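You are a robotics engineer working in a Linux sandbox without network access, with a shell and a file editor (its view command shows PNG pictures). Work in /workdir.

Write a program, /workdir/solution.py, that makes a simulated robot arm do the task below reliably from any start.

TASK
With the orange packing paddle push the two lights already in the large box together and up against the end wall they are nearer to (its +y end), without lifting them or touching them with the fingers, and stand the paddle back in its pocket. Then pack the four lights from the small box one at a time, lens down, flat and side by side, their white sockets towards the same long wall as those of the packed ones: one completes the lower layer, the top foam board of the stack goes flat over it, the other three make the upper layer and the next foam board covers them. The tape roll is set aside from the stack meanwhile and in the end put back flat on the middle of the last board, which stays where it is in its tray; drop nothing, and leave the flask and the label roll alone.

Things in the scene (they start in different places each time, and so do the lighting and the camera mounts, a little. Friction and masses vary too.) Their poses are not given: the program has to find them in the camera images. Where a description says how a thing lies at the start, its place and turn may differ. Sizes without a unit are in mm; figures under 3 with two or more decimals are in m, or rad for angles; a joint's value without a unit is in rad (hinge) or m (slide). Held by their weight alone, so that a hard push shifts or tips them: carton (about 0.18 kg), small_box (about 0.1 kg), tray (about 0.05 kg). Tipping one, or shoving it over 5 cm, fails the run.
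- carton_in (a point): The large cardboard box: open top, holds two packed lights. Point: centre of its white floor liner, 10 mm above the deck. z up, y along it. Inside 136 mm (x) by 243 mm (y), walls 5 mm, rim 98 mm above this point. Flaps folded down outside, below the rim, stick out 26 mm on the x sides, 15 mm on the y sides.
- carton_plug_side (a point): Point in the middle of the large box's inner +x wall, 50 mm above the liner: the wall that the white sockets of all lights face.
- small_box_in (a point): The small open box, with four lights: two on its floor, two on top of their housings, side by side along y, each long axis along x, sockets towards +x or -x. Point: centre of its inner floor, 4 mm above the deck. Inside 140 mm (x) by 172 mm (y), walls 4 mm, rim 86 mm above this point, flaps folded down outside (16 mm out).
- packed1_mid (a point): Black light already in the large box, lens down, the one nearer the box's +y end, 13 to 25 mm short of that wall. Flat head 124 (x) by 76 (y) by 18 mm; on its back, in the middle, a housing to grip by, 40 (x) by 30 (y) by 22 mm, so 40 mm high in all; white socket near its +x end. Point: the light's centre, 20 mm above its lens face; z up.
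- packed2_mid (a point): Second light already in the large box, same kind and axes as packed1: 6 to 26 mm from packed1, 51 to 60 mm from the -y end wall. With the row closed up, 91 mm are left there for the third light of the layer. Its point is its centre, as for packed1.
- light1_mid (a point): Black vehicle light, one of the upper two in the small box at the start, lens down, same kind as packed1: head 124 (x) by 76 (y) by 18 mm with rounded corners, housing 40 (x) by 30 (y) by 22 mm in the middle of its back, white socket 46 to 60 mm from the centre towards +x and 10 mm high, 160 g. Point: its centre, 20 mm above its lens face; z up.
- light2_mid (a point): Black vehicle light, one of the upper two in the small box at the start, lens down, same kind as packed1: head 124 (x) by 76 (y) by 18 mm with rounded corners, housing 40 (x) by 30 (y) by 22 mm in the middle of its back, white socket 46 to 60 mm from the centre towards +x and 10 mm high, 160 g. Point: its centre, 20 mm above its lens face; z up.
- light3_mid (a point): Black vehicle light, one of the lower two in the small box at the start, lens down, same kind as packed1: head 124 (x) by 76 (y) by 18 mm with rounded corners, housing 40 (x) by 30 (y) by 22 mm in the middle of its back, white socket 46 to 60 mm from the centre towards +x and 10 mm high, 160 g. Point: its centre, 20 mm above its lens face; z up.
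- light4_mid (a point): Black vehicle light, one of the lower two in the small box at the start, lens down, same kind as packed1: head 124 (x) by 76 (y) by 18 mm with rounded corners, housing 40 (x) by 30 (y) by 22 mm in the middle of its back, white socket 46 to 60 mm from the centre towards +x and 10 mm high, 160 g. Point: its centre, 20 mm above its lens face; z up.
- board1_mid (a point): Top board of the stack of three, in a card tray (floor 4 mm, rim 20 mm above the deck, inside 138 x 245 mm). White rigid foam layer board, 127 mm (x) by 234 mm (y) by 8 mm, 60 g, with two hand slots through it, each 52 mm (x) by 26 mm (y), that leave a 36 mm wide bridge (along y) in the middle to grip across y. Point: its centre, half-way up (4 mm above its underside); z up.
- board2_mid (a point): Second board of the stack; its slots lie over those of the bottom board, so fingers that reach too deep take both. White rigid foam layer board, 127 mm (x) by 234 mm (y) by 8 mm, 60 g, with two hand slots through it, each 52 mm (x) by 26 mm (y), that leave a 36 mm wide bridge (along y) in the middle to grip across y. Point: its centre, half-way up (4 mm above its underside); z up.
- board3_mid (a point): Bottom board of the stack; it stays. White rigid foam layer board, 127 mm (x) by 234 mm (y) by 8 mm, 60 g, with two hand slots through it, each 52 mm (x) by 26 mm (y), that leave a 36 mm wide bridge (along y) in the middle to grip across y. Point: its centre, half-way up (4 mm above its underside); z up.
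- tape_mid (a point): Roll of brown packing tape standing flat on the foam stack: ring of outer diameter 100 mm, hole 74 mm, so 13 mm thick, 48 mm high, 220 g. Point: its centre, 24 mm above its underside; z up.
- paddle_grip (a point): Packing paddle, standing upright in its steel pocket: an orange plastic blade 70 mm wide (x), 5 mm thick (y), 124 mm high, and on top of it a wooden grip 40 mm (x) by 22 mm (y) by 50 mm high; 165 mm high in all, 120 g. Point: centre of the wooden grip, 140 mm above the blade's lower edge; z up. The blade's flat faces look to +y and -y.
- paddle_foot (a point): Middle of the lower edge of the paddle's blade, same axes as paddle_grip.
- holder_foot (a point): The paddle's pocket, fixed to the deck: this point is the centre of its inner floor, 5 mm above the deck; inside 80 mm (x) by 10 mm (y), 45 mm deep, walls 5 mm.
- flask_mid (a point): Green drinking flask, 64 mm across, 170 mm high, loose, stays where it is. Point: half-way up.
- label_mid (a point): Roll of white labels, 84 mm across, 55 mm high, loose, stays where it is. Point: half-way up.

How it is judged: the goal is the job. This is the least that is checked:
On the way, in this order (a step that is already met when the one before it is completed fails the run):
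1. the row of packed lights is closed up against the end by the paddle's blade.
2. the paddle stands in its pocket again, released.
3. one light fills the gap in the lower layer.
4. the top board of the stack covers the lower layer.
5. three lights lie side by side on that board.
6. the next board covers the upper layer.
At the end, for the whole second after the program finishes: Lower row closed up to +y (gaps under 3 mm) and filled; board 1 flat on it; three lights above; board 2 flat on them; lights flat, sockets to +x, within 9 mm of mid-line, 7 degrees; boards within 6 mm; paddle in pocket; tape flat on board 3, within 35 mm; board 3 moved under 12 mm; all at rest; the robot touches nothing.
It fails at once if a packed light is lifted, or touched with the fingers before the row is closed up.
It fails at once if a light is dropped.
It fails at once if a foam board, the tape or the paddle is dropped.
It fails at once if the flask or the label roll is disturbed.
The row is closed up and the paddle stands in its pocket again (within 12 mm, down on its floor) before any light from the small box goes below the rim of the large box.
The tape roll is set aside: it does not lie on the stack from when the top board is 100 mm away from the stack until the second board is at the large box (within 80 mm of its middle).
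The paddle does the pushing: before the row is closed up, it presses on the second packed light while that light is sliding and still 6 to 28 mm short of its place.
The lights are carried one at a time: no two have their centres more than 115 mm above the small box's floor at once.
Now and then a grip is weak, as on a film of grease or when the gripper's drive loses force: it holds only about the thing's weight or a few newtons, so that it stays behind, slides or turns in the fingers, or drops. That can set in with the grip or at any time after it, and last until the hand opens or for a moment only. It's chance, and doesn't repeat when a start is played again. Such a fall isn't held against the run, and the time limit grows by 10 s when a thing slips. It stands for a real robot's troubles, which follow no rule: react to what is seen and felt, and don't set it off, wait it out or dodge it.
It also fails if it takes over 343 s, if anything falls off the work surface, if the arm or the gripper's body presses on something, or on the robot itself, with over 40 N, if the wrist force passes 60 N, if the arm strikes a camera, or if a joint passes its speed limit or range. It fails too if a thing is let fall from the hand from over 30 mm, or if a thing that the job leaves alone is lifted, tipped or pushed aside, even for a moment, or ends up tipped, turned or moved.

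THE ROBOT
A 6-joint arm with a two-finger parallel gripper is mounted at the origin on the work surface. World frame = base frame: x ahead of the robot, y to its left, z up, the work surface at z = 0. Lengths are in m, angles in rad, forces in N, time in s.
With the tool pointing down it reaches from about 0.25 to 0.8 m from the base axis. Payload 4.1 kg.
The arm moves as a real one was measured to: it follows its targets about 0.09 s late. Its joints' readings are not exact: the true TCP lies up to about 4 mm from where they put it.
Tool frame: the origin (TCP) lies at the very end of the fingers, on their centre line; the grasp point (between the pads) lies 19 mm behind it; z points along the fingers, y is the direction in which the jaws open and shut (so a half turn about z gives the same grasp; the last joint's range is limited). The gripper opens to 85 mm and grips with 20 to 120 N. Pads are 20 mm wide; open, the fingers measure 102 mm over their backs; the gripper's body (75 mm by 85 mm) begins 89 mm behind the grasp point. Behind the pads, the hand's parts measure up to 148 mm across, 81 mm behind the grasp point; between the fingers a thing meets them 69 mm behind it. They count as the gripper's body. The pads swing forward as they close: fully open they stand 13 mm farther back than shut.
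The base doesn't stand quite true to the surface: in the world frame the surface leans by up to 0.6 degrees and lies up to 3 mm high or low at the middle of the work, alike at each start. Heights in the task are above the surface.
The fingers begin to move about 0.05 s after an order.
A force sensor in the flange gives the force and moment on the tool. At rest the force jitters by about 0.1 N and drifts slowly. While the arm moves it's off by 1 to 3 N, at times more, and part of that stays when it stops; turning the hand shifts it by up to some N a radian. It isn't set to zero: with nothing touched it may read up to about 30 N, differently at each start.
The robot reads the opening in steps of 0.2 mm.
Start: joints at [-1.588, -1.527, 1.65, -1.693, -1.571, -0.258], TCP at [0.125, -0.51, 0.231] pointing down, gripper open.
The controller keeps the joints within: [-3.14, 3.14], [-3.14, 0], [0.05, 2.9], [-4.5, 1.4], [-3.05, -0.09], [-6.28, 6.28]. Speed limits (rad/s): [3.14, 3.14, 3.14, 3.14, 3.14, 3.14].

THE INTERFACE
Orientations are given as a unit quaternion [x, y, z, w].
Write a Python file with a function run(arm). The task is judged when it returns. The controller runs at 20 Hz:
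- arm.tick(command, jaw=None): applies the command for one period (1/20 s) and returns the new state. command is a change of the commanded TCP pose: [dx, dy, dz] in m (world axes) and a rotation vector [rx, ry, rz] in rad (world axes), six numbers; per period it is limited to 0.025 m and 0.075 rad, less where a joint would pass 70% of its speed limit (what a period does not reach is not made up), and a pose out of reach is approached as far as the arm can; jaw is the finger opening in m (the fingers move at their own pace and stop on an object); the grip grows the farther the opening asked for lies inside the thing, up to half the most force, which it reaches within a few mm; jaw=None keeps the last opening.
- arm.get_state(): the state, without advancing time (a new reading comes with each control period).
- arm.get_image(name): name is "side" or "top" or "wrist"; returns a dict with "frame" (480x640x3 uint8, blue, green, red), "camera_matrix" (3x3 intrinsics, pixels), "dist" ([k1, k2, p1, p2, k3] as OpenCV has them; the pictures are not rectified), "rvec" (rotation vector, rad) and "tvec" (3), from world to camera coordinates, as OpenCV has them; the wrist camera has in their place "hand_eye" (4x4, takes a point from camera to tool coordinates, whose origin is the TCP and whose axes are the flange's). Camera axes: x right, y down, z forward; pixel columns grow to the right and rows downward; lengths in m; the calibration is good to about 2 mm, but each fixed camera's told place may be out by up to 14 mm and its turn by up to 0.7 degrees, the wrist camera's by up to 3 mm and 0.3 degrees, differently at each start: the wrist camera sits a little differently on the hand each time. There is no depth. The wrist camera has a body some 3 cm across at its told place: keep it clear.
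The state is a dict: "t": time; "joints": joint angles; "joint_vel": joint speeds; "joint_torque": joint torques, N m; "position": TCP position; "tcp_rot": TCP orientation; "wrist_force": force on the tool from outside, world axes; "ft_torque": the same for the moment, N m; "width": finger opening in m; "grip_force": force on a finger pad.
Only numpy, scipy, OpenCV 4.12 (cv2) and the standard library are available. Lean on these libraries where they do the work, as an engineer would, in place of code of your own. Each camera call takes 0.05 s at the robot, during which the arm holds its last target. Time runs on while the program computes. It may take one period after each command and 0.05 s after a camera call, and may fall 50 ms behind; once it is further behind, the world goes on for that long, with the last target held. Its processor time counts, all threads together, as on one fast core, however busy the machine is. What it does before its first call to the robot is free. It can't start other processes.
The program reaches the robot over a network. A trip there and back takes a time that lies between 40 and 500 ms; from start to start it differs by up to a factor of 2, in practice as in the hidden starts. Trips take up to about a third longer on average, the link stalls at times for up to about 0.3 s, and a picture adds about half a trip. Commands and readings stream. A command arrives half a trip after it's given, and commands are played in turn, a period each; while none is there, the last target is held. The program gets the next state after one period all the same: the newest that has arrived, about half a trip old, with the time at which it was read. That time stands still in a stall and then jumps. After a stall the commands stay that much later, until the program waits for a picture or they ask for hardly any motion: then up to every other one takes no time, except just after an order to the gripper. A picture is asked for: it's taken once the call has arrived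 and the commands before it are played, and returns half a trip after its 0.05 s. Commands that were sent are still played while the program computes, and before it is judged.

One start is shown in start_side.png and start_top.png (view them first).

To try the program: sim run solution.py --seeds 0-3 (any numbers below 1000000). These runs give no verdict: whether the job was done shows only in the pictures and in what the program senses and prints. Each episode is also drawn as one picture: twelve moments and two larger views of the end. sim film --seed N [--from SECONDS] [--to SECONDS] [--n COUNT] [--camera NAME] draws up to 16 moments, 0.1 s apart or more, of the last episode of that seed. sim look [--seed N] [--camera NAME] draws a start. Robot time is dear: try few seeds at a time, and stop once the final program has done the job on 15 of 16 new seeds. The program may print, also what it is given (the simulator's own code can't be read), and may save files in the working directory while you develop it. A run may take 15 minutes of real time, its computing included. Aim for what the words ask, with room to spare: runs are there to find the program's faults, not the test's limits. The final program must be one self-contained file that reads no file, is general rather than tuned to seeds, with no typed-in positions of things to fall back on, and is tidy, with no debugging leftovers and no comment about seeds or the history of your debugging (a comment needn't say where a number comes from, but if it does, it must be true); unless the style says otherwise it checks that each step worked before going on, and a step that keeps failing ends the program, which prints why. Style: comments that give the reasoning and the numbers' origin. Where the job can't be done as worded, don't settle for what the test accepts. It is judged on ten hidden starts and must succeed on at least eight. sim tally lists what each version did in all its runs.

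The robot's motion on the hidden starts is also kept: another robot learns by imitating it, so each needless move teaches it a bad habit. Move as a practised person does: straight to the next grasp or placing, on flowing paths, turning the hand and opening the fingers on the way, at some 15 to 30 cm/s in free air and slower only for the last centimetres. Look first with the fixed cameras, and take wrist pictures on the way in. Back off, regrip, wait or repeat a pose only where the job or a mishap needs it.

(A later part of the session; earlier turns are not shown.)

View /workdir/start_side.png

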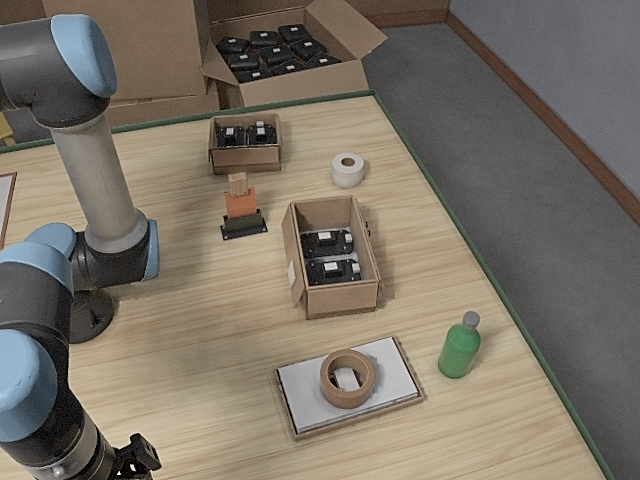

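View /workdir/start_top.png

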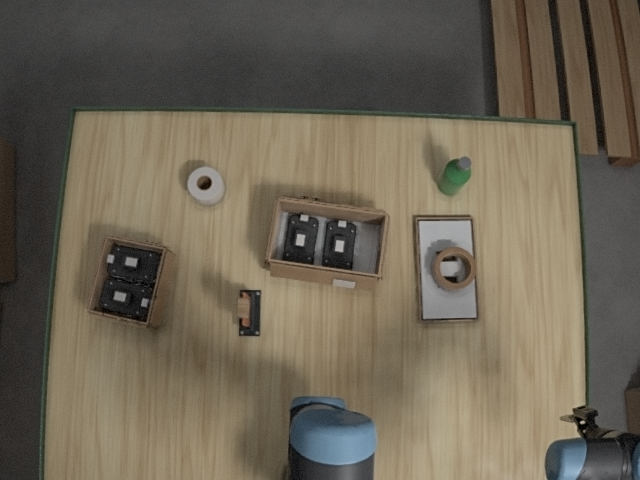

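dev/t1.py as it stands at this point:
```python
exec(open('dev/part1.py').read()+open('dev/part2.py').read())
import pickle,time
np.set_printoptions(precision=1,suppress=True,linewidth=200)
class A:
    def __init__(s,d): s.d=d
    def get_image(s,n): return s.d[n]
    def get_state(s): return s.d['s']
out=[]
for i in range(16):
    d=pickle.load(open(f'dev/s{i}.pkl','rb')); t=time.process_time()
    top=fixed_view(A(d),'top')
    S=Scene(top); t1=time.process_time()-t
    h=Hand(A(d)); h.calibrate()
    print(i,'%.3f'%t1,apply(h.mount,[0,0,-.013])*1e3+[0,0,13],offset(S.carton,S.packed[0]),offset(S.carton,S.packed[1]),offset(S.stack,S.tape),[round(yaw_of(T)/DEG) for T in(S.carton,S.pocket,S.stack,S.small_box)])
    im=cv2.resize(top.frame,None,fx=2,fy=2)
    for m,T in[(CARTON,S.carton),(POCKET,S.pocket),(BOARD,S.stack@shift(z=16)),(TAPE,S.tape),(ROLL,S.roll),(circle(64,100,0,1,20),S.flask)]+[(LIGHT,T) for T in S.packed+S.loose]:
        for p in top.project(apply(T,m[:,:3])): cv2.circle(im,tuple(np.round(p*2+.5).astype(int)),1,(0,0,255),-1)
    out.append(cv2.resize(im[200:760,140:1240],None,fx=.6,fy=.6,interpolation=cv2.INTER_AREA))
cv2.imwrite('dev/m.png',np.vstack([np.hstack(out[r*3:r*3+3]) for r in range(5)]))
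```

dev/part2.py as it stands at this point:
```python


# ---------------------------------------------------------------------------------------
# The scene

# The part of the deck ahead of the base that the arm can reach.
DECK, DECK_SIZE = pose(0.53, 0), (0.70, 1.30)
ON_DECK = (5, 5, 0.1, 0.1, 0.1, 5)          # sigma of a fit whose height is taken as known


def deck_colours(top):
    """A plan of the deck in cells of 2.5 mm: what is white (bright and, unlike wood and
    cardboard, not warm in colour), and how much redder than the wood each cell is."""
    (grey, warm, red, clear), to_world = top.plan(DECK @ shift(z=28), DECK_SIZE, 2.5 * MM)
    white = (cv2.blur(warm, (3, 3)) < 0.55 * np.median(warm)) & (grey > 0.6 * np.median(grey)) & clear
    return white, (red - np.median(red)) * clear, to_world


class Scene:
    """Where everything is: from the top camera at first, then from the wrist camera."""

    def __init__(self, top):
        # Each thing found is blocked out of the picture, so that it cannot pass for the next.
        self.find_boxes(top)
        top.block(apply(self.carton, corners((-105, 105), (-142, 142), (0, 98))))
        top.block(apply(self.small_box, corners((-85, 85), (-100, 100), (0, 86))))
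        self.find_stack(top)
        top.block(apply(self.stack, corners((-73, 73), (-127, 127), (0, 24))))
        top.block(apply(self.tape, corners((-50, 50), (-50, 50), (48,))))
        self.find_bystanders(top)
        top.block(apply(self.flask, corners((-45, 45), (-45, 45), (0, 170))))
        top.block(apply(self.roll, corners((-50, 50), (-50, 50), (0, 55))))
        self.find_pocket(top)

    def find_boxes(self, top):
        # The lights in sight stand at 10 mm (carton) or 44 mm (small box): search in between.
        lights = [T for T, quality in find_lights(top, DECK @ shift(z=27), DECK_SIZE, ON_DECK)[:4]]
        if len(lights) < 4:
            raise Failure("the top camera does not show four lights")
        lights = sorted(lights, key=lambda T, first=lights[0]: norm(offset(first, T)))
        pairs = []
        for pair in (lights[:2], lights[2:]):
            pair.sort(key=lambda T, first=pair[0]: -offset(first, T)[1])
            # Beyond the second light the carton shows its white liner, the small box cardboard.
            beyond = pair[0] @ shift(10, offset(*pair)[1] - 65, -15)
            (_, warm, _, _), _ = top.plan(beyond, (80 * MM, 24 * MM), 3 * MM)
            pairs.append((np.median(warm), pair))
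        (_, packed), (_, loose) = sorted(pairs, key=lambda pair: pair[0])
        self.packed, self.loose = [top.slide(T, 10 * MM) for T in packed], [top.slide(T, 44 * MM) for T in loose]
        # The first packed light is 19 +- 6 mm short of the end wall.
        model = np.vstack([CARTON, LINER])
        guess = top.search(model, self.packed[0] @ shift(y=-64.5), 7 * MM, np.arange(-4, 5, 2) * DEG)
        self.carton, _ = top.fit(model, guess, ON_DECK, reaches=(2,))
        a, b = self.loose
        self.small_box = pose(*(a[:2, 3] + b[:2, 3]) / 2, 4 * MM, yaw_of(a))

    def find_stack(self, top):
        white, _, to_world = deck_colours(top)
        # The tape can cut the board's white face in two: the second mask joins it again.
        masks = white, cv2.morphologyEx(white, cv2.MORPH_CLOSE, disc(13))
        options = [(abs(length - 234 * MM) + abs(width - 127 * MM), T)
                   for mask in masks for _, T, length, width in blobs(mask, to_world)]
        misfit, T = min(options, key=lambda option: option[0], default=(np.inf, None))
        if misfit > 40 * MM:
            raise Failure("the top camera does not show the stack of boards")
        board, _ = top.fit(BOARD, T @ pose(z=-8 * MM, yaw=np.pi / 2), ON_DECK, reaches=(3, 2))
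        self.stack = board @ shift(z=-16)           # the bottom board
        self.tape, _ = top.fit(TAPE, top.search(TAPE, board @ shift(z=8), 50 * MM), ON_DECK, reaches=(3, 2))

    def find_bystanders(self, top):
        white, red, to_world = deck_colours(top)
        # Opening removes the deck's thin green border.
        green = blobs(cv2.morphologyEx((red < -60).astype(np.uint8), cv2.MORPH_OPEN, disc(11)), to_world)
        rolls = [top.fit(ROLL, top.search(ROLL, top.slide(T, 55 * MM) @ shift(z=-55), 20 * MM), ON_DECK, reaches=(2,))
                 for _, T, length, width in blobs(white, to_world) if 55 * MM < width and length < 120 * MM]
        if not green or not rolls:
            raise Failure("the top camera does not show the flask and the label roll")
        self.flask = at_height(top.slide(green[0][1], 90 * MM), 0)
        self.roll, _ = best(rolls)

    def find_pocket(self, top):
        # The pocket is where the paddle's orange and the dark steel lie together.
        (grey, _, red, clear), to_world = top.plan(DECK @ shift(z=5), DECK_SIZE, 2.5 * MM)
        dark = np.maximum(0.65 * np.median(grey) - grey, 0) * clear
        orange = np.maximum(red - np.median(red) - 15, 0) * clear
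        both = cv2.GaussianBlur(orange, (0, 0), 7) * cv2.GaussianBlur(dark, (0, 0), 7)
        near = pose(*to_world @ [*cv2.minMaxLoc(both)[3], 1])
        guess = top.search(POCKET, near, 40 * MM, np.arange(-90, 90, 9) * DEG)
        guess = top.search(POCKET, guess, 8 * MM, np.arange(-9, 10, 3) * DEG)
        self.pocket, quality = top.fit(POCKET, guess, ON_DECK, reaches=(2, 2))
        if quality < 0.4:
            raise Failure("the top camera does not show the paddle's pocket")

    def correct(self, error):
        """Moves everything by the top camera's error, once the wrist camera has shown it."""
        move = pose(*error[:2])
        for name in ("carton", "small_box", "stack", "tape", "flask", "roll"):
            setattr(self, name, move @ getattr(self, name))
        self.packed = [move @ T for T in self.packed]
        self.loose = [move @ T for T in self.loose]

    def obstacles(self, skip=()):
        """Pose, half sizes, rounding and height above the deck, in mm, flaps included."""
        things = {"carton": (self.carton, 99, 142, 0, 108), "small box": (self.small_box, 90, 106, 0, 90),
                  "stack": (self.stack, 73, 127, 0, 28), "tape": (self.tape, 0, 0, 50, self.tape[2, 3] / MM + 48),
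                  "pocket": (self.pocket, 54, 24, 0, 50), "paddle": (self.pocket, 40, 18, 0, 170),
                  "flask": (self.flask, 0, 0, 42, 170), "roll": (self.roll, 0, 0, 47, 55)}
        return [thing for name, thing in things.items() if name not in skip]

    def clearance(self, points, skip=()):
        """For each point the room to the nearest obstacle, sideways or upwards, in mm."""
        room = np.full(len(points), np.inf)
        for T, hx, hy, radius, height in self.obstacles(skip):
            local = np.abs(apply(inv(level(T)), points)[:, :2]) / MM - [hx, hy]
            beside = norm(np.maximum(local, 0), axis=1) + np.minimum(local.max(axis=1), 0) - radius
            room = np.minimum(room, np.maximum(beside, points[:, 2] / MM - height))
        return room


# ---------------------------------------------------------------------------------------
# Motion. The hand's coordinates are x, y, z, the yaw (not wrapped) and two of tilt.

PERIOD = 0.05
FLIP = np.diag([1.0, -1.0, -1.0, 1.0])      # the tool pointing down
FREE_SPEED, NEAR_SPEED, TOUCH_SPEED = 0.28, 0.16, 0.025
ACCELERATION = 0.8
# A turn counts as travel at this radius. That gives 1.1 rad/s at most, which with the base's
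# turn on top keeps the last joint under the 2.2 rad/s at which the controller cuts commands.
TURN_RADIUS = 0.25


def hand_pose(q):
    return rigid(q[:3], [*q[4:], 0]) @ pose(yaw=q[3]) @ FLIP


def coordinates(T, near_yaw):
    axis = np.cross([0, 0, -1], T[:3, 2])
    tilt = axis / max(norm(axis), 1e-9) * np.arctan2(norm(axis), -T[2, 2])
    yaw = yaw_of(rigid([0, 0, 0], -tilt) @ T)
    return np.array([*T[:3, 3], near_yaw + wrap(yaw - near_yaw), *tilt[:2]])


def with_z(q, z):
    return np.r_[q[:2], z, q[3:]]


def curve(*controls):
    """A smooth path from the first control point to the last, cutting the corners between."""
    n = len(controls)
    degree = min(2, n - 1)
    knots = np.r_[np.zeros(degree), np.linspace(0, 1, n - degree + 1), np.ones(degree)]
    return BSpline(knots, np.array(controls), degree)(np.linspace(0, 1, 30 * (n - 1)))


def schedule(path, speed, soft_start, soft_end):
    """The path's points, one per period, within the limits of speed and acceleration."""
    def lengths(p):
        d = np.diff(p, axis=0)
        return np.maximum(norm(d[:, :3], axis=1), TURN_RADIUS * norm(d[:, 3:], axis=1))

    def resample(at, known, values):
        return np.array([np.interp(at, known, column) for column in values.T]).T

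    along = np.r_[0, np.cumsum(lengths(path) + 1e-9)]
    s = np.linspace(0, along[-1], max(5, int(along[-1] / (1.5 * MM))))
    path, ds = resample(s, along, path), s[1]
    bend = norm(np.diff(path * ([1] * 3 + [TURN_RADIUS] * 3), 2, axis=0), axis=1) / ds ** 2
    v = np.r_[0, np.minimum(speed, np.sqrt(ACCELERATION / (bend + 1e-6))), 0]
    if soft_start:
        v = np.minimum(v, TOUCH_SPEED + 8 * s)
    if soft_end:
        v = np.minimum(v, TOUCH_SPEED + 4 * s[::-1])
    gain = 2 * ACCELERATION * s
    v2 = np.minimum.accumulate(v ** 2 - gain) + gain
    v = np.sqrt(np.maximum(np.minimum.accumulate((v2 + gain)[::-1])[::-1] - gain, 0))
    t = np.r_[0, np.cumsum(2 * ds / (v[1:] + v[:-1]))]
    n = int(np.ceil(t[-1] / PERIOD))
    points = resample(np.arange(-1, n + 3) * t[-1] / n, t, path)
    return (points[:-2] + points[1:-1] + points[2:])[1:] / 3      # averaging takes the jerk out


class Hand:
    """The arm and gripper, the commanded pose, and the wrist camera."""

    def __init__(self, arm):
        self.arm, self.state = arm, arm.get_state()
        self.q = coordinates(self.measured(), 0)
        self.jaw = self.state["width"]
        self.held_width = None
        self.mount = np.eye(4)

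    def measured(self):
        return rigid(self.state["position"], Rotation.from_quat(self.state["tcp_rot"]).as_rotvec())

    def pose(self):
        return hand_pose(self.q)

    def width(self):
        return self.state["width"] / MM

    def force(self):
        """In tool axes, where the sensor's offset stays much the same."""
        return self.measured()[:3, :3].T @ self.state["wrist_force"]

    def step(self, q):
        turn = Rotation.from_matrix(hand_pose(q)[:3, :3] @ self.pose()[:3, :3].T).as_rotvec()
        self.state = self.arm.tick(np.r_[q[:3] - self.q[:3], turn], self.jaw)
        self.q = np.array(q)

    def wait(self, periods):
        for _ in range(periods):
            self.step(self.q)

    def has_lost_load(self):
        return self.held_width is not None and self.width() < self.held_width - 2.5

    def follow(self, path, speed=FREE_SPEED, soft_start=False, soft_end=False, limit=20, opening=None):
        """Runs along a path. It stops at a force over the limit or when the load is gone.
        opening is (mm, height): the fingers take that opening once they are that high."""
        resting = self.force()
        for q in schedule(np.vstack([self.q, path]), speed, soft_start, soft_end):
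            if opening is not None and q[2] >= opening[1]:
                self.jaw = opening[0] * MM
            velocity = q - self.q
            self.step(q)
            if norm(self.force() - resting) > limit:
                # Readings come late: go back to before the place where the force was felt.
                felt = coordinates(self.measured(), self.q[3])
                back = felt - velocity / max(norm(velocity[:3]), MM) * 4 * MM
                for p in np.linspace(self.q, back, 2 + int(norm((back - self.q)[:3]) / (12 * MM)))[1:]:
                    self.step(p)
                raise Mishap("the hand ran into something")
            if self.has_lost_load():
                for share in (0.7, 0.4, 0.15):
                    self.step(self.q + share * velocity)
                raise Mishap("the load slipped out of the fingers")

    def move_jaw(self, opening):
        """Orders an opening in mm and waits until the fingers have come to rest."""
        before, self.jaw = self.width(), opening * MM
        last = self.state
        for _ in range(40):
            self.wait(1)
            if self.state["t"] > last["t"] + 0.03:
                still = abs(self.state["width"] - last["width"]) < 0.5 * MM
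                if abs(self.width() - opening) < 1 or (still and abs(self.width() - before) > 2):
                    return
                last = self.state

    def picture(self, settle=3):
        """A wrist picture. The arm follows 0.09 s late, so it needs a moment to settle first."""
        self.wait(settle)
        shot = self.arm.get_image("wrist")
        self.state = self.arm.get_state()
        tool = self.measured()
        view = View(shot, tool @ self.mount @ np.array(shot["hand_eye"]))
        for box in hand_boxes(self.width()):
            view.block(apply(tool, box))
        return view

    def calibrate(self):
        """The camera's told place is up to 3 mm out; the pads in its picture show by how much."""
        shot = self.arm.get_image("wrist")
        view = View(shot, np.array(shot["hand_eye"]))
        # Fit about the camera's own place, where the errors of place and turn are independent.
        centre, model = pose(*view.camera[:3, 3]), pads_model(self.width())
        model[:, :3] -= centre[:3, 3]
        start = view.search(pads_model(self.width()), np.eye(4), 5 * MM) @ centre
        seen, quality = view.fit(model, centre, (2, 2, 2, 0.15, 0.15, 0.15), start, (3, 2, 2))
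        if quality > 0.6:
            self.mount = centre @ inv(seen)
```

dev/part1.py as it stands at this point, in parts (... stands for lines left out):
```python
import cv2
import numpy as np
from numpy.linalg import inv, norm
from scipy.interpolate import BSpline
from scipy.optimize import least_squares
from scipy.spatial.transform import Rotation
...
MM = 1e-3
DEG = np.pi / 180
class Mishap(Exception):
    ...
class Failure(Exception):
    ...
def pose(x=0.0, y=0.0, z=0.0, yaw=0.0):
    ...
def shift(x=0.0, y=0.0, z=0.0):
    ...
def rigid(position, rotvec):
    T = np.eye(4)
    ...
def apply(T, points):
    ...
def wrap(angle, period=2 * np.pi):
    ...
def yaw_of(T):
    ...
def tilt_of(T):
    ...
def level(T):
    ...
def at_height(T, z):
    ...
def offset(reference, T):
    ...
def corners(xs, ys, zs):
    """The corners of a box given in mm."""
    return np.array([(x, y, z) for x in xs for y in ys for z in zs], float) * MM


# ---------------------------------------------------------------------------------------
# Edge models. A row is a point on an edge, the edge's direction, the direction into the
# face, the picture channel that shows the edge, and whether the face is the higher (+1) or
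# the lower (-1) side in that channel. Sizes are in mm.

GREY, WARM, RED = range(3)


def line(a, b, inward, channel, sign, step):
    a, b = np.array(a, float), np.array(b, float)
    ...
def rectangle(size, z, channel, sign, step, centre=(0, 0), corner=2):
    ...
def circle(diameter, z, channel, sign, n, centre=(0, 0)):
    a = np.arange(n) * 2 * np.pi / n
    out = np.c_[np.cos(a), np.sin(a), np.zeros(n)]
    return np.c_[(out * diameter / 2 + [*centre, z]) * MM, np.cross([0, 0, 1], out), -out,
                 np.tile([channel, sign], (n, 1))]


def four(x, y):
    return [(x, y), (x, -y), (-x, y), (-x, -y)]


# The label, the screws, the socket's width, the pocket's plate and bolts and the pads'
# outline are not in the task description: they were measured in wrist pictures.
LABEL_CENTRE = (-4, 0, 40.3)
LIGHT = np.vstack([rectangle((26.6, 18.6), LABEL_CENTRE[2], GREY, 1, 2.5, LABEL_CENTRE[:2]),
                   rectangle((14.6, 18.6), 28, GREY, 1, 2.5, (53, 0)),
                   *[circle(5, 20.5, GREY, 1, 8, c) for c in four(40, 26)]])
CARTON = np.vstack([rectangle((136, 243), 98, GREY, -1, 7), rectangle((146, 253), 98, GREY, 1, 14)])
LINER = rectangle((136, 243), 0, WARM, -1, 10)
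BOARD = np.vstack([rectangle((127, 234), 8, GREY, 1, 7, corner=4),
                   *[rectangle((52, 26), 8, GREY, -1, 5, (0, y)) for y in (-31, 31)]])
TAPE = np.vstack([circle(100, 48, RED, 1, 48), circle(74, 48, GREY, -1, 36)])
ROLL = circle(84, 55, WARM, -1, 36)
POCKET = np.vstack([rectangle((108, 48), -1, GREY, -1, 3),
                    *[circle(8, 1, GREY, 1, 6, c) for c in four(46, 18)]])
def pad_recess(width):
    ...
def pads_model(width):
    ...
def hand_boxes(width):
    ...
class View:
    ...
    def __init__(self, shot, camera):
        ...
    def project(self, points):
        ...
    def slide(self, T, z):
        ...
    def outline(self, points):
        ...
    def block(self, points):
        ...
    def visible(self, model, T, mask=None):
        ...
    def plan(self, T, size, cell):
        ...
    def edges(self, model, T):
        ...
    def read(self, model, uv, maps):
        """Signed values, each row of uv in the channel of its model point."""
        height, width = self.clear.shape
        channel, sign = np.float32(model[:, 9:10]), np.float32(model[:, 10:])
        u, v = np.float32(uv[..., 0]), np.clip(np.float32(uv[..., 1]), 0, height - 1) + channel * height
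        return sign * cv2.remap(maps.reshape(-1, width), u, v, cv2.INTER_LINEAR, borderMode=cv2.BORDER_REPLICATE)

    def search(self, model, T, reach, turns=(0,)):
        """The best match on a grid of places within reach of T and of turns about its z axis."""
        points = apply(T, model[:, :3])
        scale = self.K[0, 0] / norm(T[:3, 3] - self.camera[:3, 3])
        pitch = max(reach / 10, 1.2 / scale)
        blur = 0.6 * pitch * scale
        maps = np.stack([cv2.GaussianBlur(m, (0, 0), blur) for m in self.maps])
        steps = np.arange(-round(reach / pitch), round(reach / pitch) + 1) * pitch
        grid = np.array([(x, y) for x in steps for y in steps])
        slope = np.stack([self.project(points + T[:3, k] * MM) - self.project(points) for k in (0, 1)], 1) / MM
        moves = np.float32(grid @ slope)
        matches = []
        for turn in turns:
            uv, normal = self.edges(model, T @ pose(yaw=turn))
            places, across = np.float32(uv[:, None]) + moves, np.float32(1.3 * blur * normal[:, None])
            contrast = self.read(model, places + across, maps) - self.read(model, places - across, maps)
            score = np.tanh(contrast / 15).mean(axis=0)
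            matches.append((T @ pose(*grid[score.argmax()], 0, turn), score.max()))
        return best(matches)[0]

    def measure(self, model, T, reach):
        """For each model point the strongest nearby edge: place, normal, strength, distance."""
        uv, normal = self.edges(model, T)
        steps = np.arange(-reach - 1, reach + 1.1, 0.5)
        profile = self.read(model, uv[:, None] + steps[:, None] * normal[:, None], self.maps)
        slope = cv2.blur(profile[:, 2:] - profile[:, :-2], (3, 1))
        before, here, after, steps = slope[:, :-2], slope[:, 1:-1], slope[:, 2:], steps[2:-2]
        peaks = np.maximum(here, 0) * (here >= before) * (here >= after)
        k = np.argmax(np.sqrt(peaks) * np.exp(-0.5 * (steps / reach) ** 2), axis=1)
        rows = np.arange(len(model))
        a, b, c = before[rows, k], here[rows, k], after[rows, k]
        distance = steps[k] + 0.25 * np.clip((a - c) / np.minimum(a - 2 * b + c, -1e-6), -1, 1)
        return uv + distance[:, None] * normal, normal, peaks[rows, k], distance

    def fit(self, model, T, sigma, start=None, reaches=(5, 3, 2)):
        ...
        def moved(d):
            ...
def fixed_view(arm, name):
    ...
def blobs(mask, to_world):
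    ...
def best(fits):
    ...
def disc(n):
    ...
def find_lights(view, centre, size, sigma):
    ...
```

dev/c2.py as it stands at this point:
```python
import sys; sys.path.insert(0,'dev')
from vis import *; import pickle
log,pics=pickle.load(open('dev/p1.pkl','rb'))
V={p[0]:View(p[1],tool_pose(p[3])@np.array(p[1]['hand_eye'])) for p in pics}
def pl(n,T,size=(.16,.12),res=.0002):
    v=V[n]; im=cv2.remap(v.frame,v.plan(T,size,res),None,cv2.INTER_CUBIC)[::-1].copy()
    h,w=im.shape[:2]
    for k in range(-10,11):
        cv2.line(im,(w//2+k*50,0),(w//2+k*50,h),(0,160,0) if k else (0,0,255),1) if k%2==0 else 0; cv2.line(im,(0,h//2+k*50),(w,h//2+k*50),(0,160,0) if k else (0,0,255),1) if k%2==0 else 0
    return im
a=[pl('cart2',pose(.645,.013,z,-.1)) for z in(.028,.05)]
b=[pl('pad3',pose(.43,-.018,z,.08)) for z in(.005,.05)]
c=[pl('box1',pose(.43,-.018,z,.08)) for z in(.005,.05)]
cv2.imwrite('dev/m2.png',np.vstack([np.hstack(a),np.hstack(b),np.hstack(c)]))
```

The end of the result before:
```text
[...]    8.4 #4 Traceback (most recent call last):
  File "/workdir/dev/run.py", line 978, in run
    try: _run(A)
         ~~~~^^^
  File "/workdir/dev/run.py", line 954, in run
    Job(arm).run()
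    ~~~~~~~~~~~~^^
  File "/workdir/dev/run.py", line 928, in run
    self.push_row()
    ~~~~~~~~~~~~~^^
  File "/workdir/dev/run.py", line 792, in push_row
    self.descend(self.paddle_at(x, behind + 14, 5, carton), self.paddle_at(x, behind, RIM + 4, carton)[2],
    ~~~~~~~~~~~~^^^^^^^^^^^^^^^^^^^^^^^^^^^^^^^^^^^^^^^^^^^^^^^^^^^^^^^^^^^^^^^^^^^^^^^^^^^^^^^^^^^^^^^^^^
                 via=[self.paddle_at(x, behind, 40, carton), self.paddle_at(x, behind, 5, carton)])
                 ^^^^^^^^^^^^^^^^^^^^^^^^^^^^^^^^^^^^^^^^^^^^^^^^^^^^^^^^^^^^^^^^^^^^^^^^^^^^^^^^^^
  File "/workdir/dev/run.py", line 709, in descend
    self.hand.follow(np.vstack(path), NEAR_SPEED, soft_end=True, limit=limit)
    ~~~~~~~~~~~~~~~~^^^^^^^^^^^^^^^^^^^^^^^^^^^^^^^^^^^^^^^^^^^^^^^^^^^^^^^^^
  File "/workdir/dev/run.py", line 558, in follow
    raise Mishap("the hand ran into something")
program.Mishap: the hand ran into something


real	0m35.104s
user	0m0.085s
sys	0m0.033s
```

```bash
cd /workdir; cat > dev/show.py <<'E'
import sys,pickle
exec(open('dev/part1.py').read())
def show(seed,idx,k=1.0,box=None,over=True):
    L=pickle.load(open(f'dev/L{seed}.pkl','rb')); out=[]
    for i in idx:
        n,im,st=L['pics'][i]; f=cv2.resize(im['frame'],None,fx=k,fy=k,interpolation=cv2.INTER_CUBIC)
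        for j,cam,m,T0,T,q in L['fits']:
            if j==i and over and len(m):
                v=View(im,cam); _,_,s,d=v.measure(m,T,2)
                for p,ok in zip(v.project(apply(T,m[:,:3])),(s>2.5)&(abs(d)<1)): cv2.circle(f,tuple(np.round((p+.5)*k-.5).astype(int)),1,(0,255,0) if ok else (0,0,255),-1)
        if box: f=f[int(box[1]*k):int(box[3]*k),int(box[0]*k):int(box[2]*k)].copy()
        cv2.putText(f,f'{seed} #{i} {st["t"]:.1f}',(5,18),0,.6,(255,255,0),2); out.append(f)
    return out
def save(out,c):
    while len(out)%c: out.append(out[0]*0)
    cv2.imwrite('dev/m.png',np.vstack([np.hstack(out[r:r+c]) for r in range(0,len(out),c)]))
if __name__=='__main__':
    a=sys.argv; out=[]
    for sd in a[1].split(','): out+=show(sd,eval(a[2]),float(a[3]),eval(a[5]) if len(a)>5 else None,len(a)<7)
    save(out,int(a[4]))
E
python3 dev/show.py 0 [2,3,4] 2.5 2 "(60,60,460,380)"
python3 - <<'E'
import pickle,numpy as np
np.set_printoptions(precision=2,suppress=True,linewidth=200)
L=pickle.load(open('dev/L0.pkl','rb'))
for c,j,s in L['ticks']:
    if 4.4<s['t']<5.3 or s['t']>7.9: print('%.2f'%s['t'],c[:3]*1e3,s['position']*1e3,s['wrist_force'],s['ft_torque'],'%.1f %.1f %.1f'%(j*1e3,s['width']*1e3,s['grip_force']))
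E
```

View /workdir/dev/m.png

```text
4.43 [ 0.    0.   -0.49] [422.94 -19.87 138.4 ] [  1.22  12.42 -26.62] [ 0.16 -0.03  0.  ] 48.0 48.0 0.0
4.47 [ 0.    0.   -0.25] [422.98 -19.88 137.23] [  2.02  12.78 -26.93] [ 0.16 -0.04  0.  ] 48.0 48.0 0.0
4.53 [0. 0. 0.] [422.94 -19.87 136.04] [  1.76  12.49 -26.84] [ 0.16 -0.03 -0.  ] 14.0 48.0 0.0
4.58 [0. 0. 0.] [422.95 -19.87 135.5 ] [  1.92  12.13 -26.45] [ 0.14 -0.02  0.01] 14.0 48.0 0.0
4.62 [0. 0. 0.] [422.96 -19.88 135.29] [  1.55  11.85 -26.46] [ 0.15 -0.04  0.  ] 14.0 45.5 0.0
4.68 [0. 0. 0.] [422.98 -19.88 135.21] [  1.23  11.87 -25.92] [ 0.15 -0.02 -0.01] 14.0 37.2 0.0
4.73 [0. 0. 0.] [422.99 -19.89 135.2 ] [  1.7   11.9  -26.32] [ 0.16 -0.03  0.01] 14.0 29.6 0.0
4.78 [0. 0. 0.] [423.   -19.87 135.21] [  1.5   12.83 -25.88] [-0.05 -0.1  -0.01] 14.0 22.2 1.3
4.83 [0. 0. 0.] [423.27 -20.   135.55] [  1.33  11.91 -22.37] [0.17 0.06 0.  ] 14.0 19.4 60.4
4.88 [0. 0. 0.] [423.26 -19.99 135.54] [  1.27  12.25 -21.61] [0.16 0.05 0.02] 14.0 19.4 60.5
4.92 [0. 0. 0.] [423.26 -20.   135.54] [  1.31  12.03 -21.72] [0.16 0.05 0.  ] 14.0 19.4 60.5
5.12 [0.   0.   1.06] [423.26 -20.   135.54] [  1.04  12.16 -21.65] [0.18 0.04 0.  ] 14.0 19.4 60.5
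5.18 [0.  0.  1.6] [423.23 -19.99 135.56] [  1.87  12.06 -23.7 ] [ 0.14 -0.04  0.01] 14.0 19.4 60.3
5.23 [0.   0.   2.58] [422.98 -19.89 135.8 ] [  1.68  11.76 -28.11] [ 0.16 -0.    0.  ] 14.0 19.4 59.9
5.28 [0. 0. 4.] [422.85 -19.84 136.8 ] [  2.06  11.8  -28.81] [ 0.15 -0.03  0.01] 14.0 19.4 59.9
7.92 [ 0.01  0.   -7.35] [624.26 -28.77 182.85] [  1.8  15.  -26.2] [0.2  0.   0.03] 14.0 19.4 59.8
7.97 [ 0.03  0.21 -6.54] [624.26 -28.77 175.06] [  1.29  13.04 -27.91] [0.21 0.   0.03] 14.0 19.4 59.8
8.02 [ 0.08  0.7  -5.37] [624.24 -28.77 168.67] [  1.74  12.44 -27.99] [ 0.21 -0.01  0.02] 14.0 19.4 59.8
8.07 [ 0.16  1.38 -4.18] [624.2  -28.7  161.38] [  1.52  14.33 -27.93] [0.19 0.   0.04] 14.0 19.4 59.8
8.12 [ 0.22  1.96 -3.01] [624.18 -28.32 153.88] [  1.3   13.15 -27.63] [0.18 0.01 0.03] 14.0 19.4 59.8
8.17 [ 0.25  2.22 -1.94] [624.22 -27.67 149.42] [  1.08  12.88 -27.85] [0.16 0.01 0.03] 14.0 19.4 59.8
8.22 [ 0.24  2.19 -1.11] [624.37 -26.08 144.54] [  1.75  13.19 -27.4 ] [0.17 0.01 0.02] 14.0 19.4 59.8
8.28 [ 0.21  1.95 -0.56] [624.58 -24.19 141.62] [  2.49  13.06 -28.31] [ 0.19 -0.    0.03] 14.0 19.4 59.8
8.32 [ 0.16  1.46 -0.25] [625.05 -22.62 140.39] [-2.08 10.58 -7.8 ] [-0.76  1.24  0.02] 14.0 19.4 61.8
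8.38 [-1.   -9.82  3.14] [625.78 -20.97 140.37] [-5.48  6.09 -0.92] [-2.67  2.86 -0.06] 14.0 19.4 62.3
```

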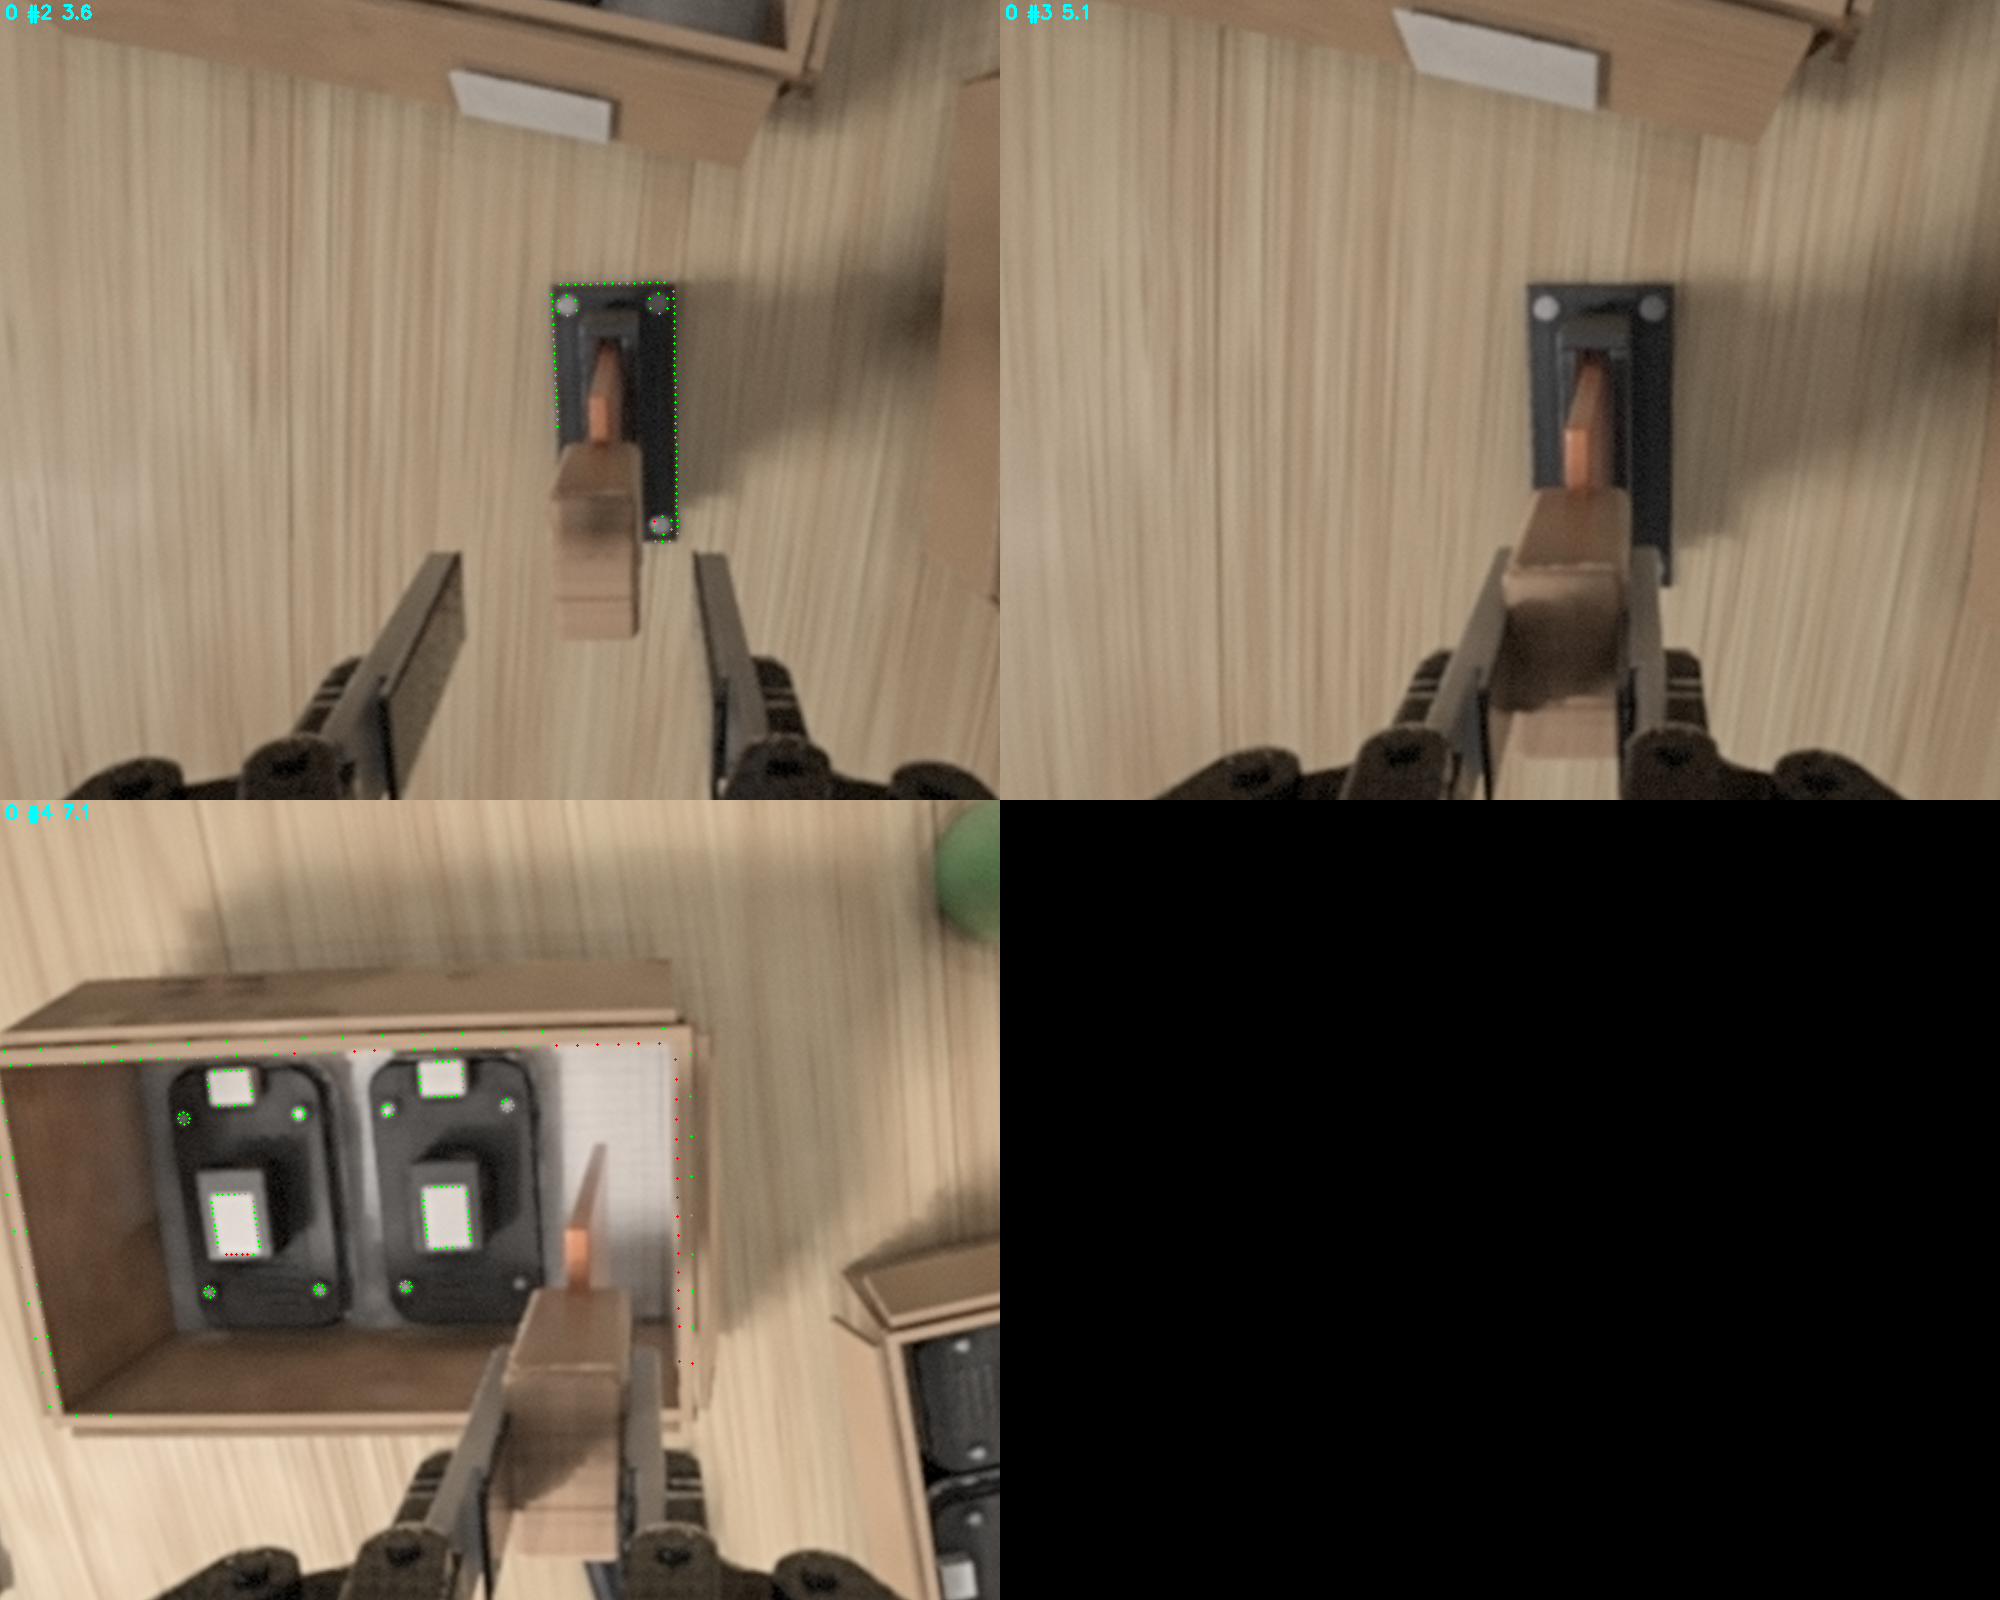

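```bash
cd /workdir; python3 - <<'E'
s=open('dev/part2.py').read()
s=s.replace('''            beyond = pair[0] @ shift(10, offset(*pair)[1] - 65, -15)''','''            apart = offset(*pair)[1]
            beyond = pair[0] @ shift(10, apart + 65 * np.sign(apart), -15)''')
open('dev/part2.py','w').write(s)
s=open('dev/part1.py').read()
s=s.replace('''        """Signed values, each row of uv in the channel of its model point."""''','''        """Each row of uv read in the channel of its model point."""''')
s=s.replace('''        channel, sign = np.float32(model[:, 9:10]), np.float32(model[:, 10:])
        u, v = np.float32(uv[..., 0]), np.clip(np.float32(uv[..., 1]), 0, height - 1) + channel * height
        return sign * cv2.remap(''','''        u, v = np.float32(uv[..., 0]), np.float32(np.clip(uv[..., 1], 0, height - 1) + model[:, 9:10] * height)
        return cv2.remap(''')
s=s.replace("score = np.tanh(contrast / 15)","score = np.tanh(signed(model, contrast) / 15)")
s=s.replace("slope = cv2.blur(profile[:, 2:] - profile[:, :-2], (3, 1))","slope = signed(model, cv2.blur(profile[:, 2:] - profile[:, :-2], (3, 1)))")
s=s.replace('''def four(x, y):''','''def signed(model, contrast):
    sign = np.float32(model[:, 10:])
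    return np.where(sign == 0, np.abs(contrast), sign * contrast)


def four(x, y):''')
s=s.replace('''whether the face is the higher (+1) or
# the lower (-1) side in that channel.''','''whether the face is the higher (+1) or
# the lower (-1) side in that channel, or may be either (0).''')
s=s.replace("rectangle((136, 243), 98, GREY, -1, 7)","rectangle((136, 243), 98, GREY, 0, 7)")
open('dev/part1.py','w').write(s)
E
python3 dev/t1.py | awk '{print $(NF-3),$(NF-2),$(NF-1),$NF}' | tr '\n' ' '
cat > dev/c3.py <<'E'
exec(open('dev/t1.py').read().split('out=[]')[0])
np.set_printoptions(precision=2,suppress=True,linewidth=200)
log,pics=pickle.load(open('dev/p1.pkl','rb'))
d=pickle.load(open('dev/s0.pkl','rb')); h=Hand(A(d)); h.calibrate(); S=Scene(fixed_view(A(d),'top')); S.correct(np.array([-5e-3,-2e-3]))
V={}
for n,im,s0,s1,_,_ in pics:
    h.state=s1; v=View(im,h.measured()@h.mount@np.array(im['hand_eye']))
    for b in hand_boxes(h.width()): v.block(apply(h.measured(),b))
    V[n]=v
def bundle(name,make,p0,T,names):
    p0=np.array(p0,float); m=make(p0); Ts=[]
    for n in names:
        v=V[n]; g=v.search(v.visible(m,T),T,8*MM,np.array([-2,0,2])*DEG); F,q=v.fit(v.visible(m,g),g,(5,5,3,.4,.4,3)); Ts.append(F); print(' ',n,F[:3,3]*1e3,round(yaw_of(F)/DEG,2),round(q,2))
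    T=Ts[0]; obs=[]
    for n,F in zip(names,Ts):
        v=V[n]; uv=v.project(apply(F,m[:,:3])).astype(np.float32); vis=cv2.remap(v.clear,uv[None],None,cv2.INTER_NEAREST)[0]>0
        f,nr,s,ds=v.measure(m,F,2); obs.append((v,f,nr,vis&(s>4)&(abs(ds)<1.5)))
    def res(x):
        TT=T@rigid(x[:3]*MM,x[3:6]*DEG); mm=make(p0+x[6:])
        if len(mm)!=len(m): raise Exception
        return np.r_[np.concatenate([np.sum((v.project(apply(TT,mm[:,:3]))-f)*nr,1)[ok] for v,f,nr,ok in obs]),x[3:5]*1,x[6:]*.1]
    r=least_squares(res,np.zeros(6+len(p0)),loss='cauchy',f_scale=.3,diff_step=None)
    TT=T@rigid(r.x[:3]*MM,r.x[3:6]*DEG)
    print(name,TT[:3,3]*1e3,'normal',TT[:2,2]/DEG,p0+r.x[6:],'rms',np.median(abs(r.fun)))
def rect(size,z,ch,sg,n,c=(0,0),corner=2):
    (hx,hy),(cx,cy)=np.divide(size,2),c; o=[]
    for s in(-1,1):
        x,y=cx+s*hx,cy+s*hy
        o+=[line((x,cy-hy+corner,z),(x,cy+hy-corner,z),(-s,0,0),ch,sg,(2*hy-2*corner)/n),line((cx-hx+corner,y,z),(cx+hx-corner,y,z),(0,-s,0),ch,sg,(2*hx-2*corner)/n)]
    return np.vstack(o)
bundle('pocket',lambda p:np.vstack([rect(p[:2],-2,GREY,-1,20),*[circle(p[5],p[4],GREY,1,8,c) for c in four(p[2],p[3])]]),[110,50,47,18.5,1,8],S.pocket,['pad3','pad2','box0','cart2','box1'])
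mk=lambda p:np.vstack([rect(p[:2],40.3,GREY,1,8,(p[2],0)),rect(p[3:5],p[10],GREY,1,6,(p[5],0)),*[circle(p[9],p[8],GREY,1,8,c) for c in four(p[6],p[7])]])
p=[26.6,18.6,-4,14.6,18.6,53,40,26,20.5,5,28]
bundle('light',mk,p,S.packed[1],['cart0','cart1','cart2'])
bundle('light',mk,p,S.packed[0],['cart0','cart1','cart2'])
for T in S.loose: bundle('light',mk,p,T,['box1','box0','pad2','pad3','cart0'])
bundle('carton',lambda p:np.vstack([rect(p[:2],98,GREY,0,30),rect(p[2:4],98,GREY,1,15)]),[136,243,146,253],S.carton,['cart0','cart1','cart2'])
bundle('board',lambda p:np.vstack([rect(p[:2],8,GREY,1,30,corner=4)]),[127,234],S.stack@shift(z=16),['stack0','stack1','cart0'])
bundle('tape',lambda p:np.vstack([circle(p[0],48,RED,1,48),circle(p[1],48,GREY,0,36)]),[100,74],S.tape,['stack0','stack1'])
E
python3 dev/c3.py
```

```text
[-7, 6, -94, -85] [6, -6, 92, -92] [-6, 8, -95, -99] [1, -3, 97, -97] [-6, 7, 90, 82] [-4, -3, -100, -101] [-1, -7, 98, 88] [-3, 9, -107, -83] [4, -5, -93, 87] [3, -4, -101, -81] [-5, -7, -100, -81] [-6, 3, -91, 83] [-5, -1, -100, 82] [-3, 0, 108, -101] [5, -4, -106, -86] [-6, -1, -93, -94]   pad3 [420.83 -19.49   1.4 ] 6.46 0.8
  pad2 [420.68 -19.54   2.37] 6.36 0.75
  box0 [421.4  -22.91   6.32] 6.06 0.79
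  cart2 [421.81 -21.53   4.34] 6.62 0.8
  box1 [422.24 -25.45  10.32] 6.38 0.54
pocket [420.37 -20.02   1.67] normal [-0.07 -1.13] [110.89  49.42  47.    17.28   1.53   8.35] rms 0.285537496093172
  cart0 [631.54  29.15  10.98] -5.7 1.0
  cart1 [631.95  29.1   11.16] -5.66 1.0
  cart2 [631.26  28.02  10.13] -5.52 1.0
light [631.98  28.97  10.61] normal [ 0.09 -0.07] [27.29 19.02 -4.41 14.74 19.09 52.3  39.81 25.91 22.37  4.77 27.14] rms 0.1851145594468876
  cart0 [640.76 119.72  11.73] -6.05 1.0
  cart1 [640.67 120.23   9.98] -5.96 0.94
  cart2 [640.31 119.12   9.76] -5.95 1.0
light [641.06 119.55  12.12] normal [ 0.05 -0.33] [27.45 18.66 -4.19 14.87 19.78 52.2  39.8  25.76 20.61  4.83 25.94] rms 0.205868761987789
  box1 [ 523.26 -221.74   43.67] -84.3 0.99
  box0 [ 522.9  -222.     43.91] -84.12 1.0
  pad2 [ 524.56 -221.89   44.27] -84.22 1.0
  pad3 [ 524.71 -222.04   44.11] -84.16 1.0
  cart0 [ 525.02 -222.25   44.81] -83.95 1.0
light [ 523.36 -222.04   44.39] normal [ 0.08 -0.05] [27.04 18.78 -3.97 14.54 18.5  52.54 40.04 25.97 20.66  4.8  28.14] rms 0.35919307789454114
  box1 [ 438.51 -224.91   44.11] 95.2 1.0
  box0 [ 438.41 -224.76   44.76] 95.31 1.0
  pad2 [ 439.91 -224.04   45.59] 95.1 0.93
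  pad3 [ 440.16 -223.95   45.68] 95.26 0.93
  cart0 [ 439.59 -225.72   44.  ] 94.58 0.0
light [ 439.41 -224.71   44.61] normal [-0.28  0.29] [27.18 17.97 -4.18 14.18 18.03 52.68 39.87 25.48 20.85  4.64 27.52] rms 0.21899549377968838
  cart0 [640.13  53.73   9.03] -6.33 0.86
  cart1 [640.85  53.7    9.46] -6.03 0.77
  cart2 [634.19  47.21   9.09] -6.29 0.93
carton [638.02  53.91  10.54] normal [-0.08  0.07] [140.91 241.97 152.89 251.69] rms 0.14121179281681168
  stack0 [570.48 403.06  22.13] -92.64 1.0
  stack1 [570.03 405.81  21.24] -92.96 1.0
  cart0 [569.91 399.72  20.63] -92.53 0.91
board [567.19 404.05  13.52] normal [-2.64  0.35] [129.96 241.96] rms 0.20733715266404784
  stack0 [594.09 399.07  23.14] -93.58 0.87
  stack1 [594.62 396.89  24.8 ] -95.59 0.87
tape [594.96 399.01  26.88] normal [ 0.01 -1.47] [99.56 74.35] rms 0.24321086220946642
```

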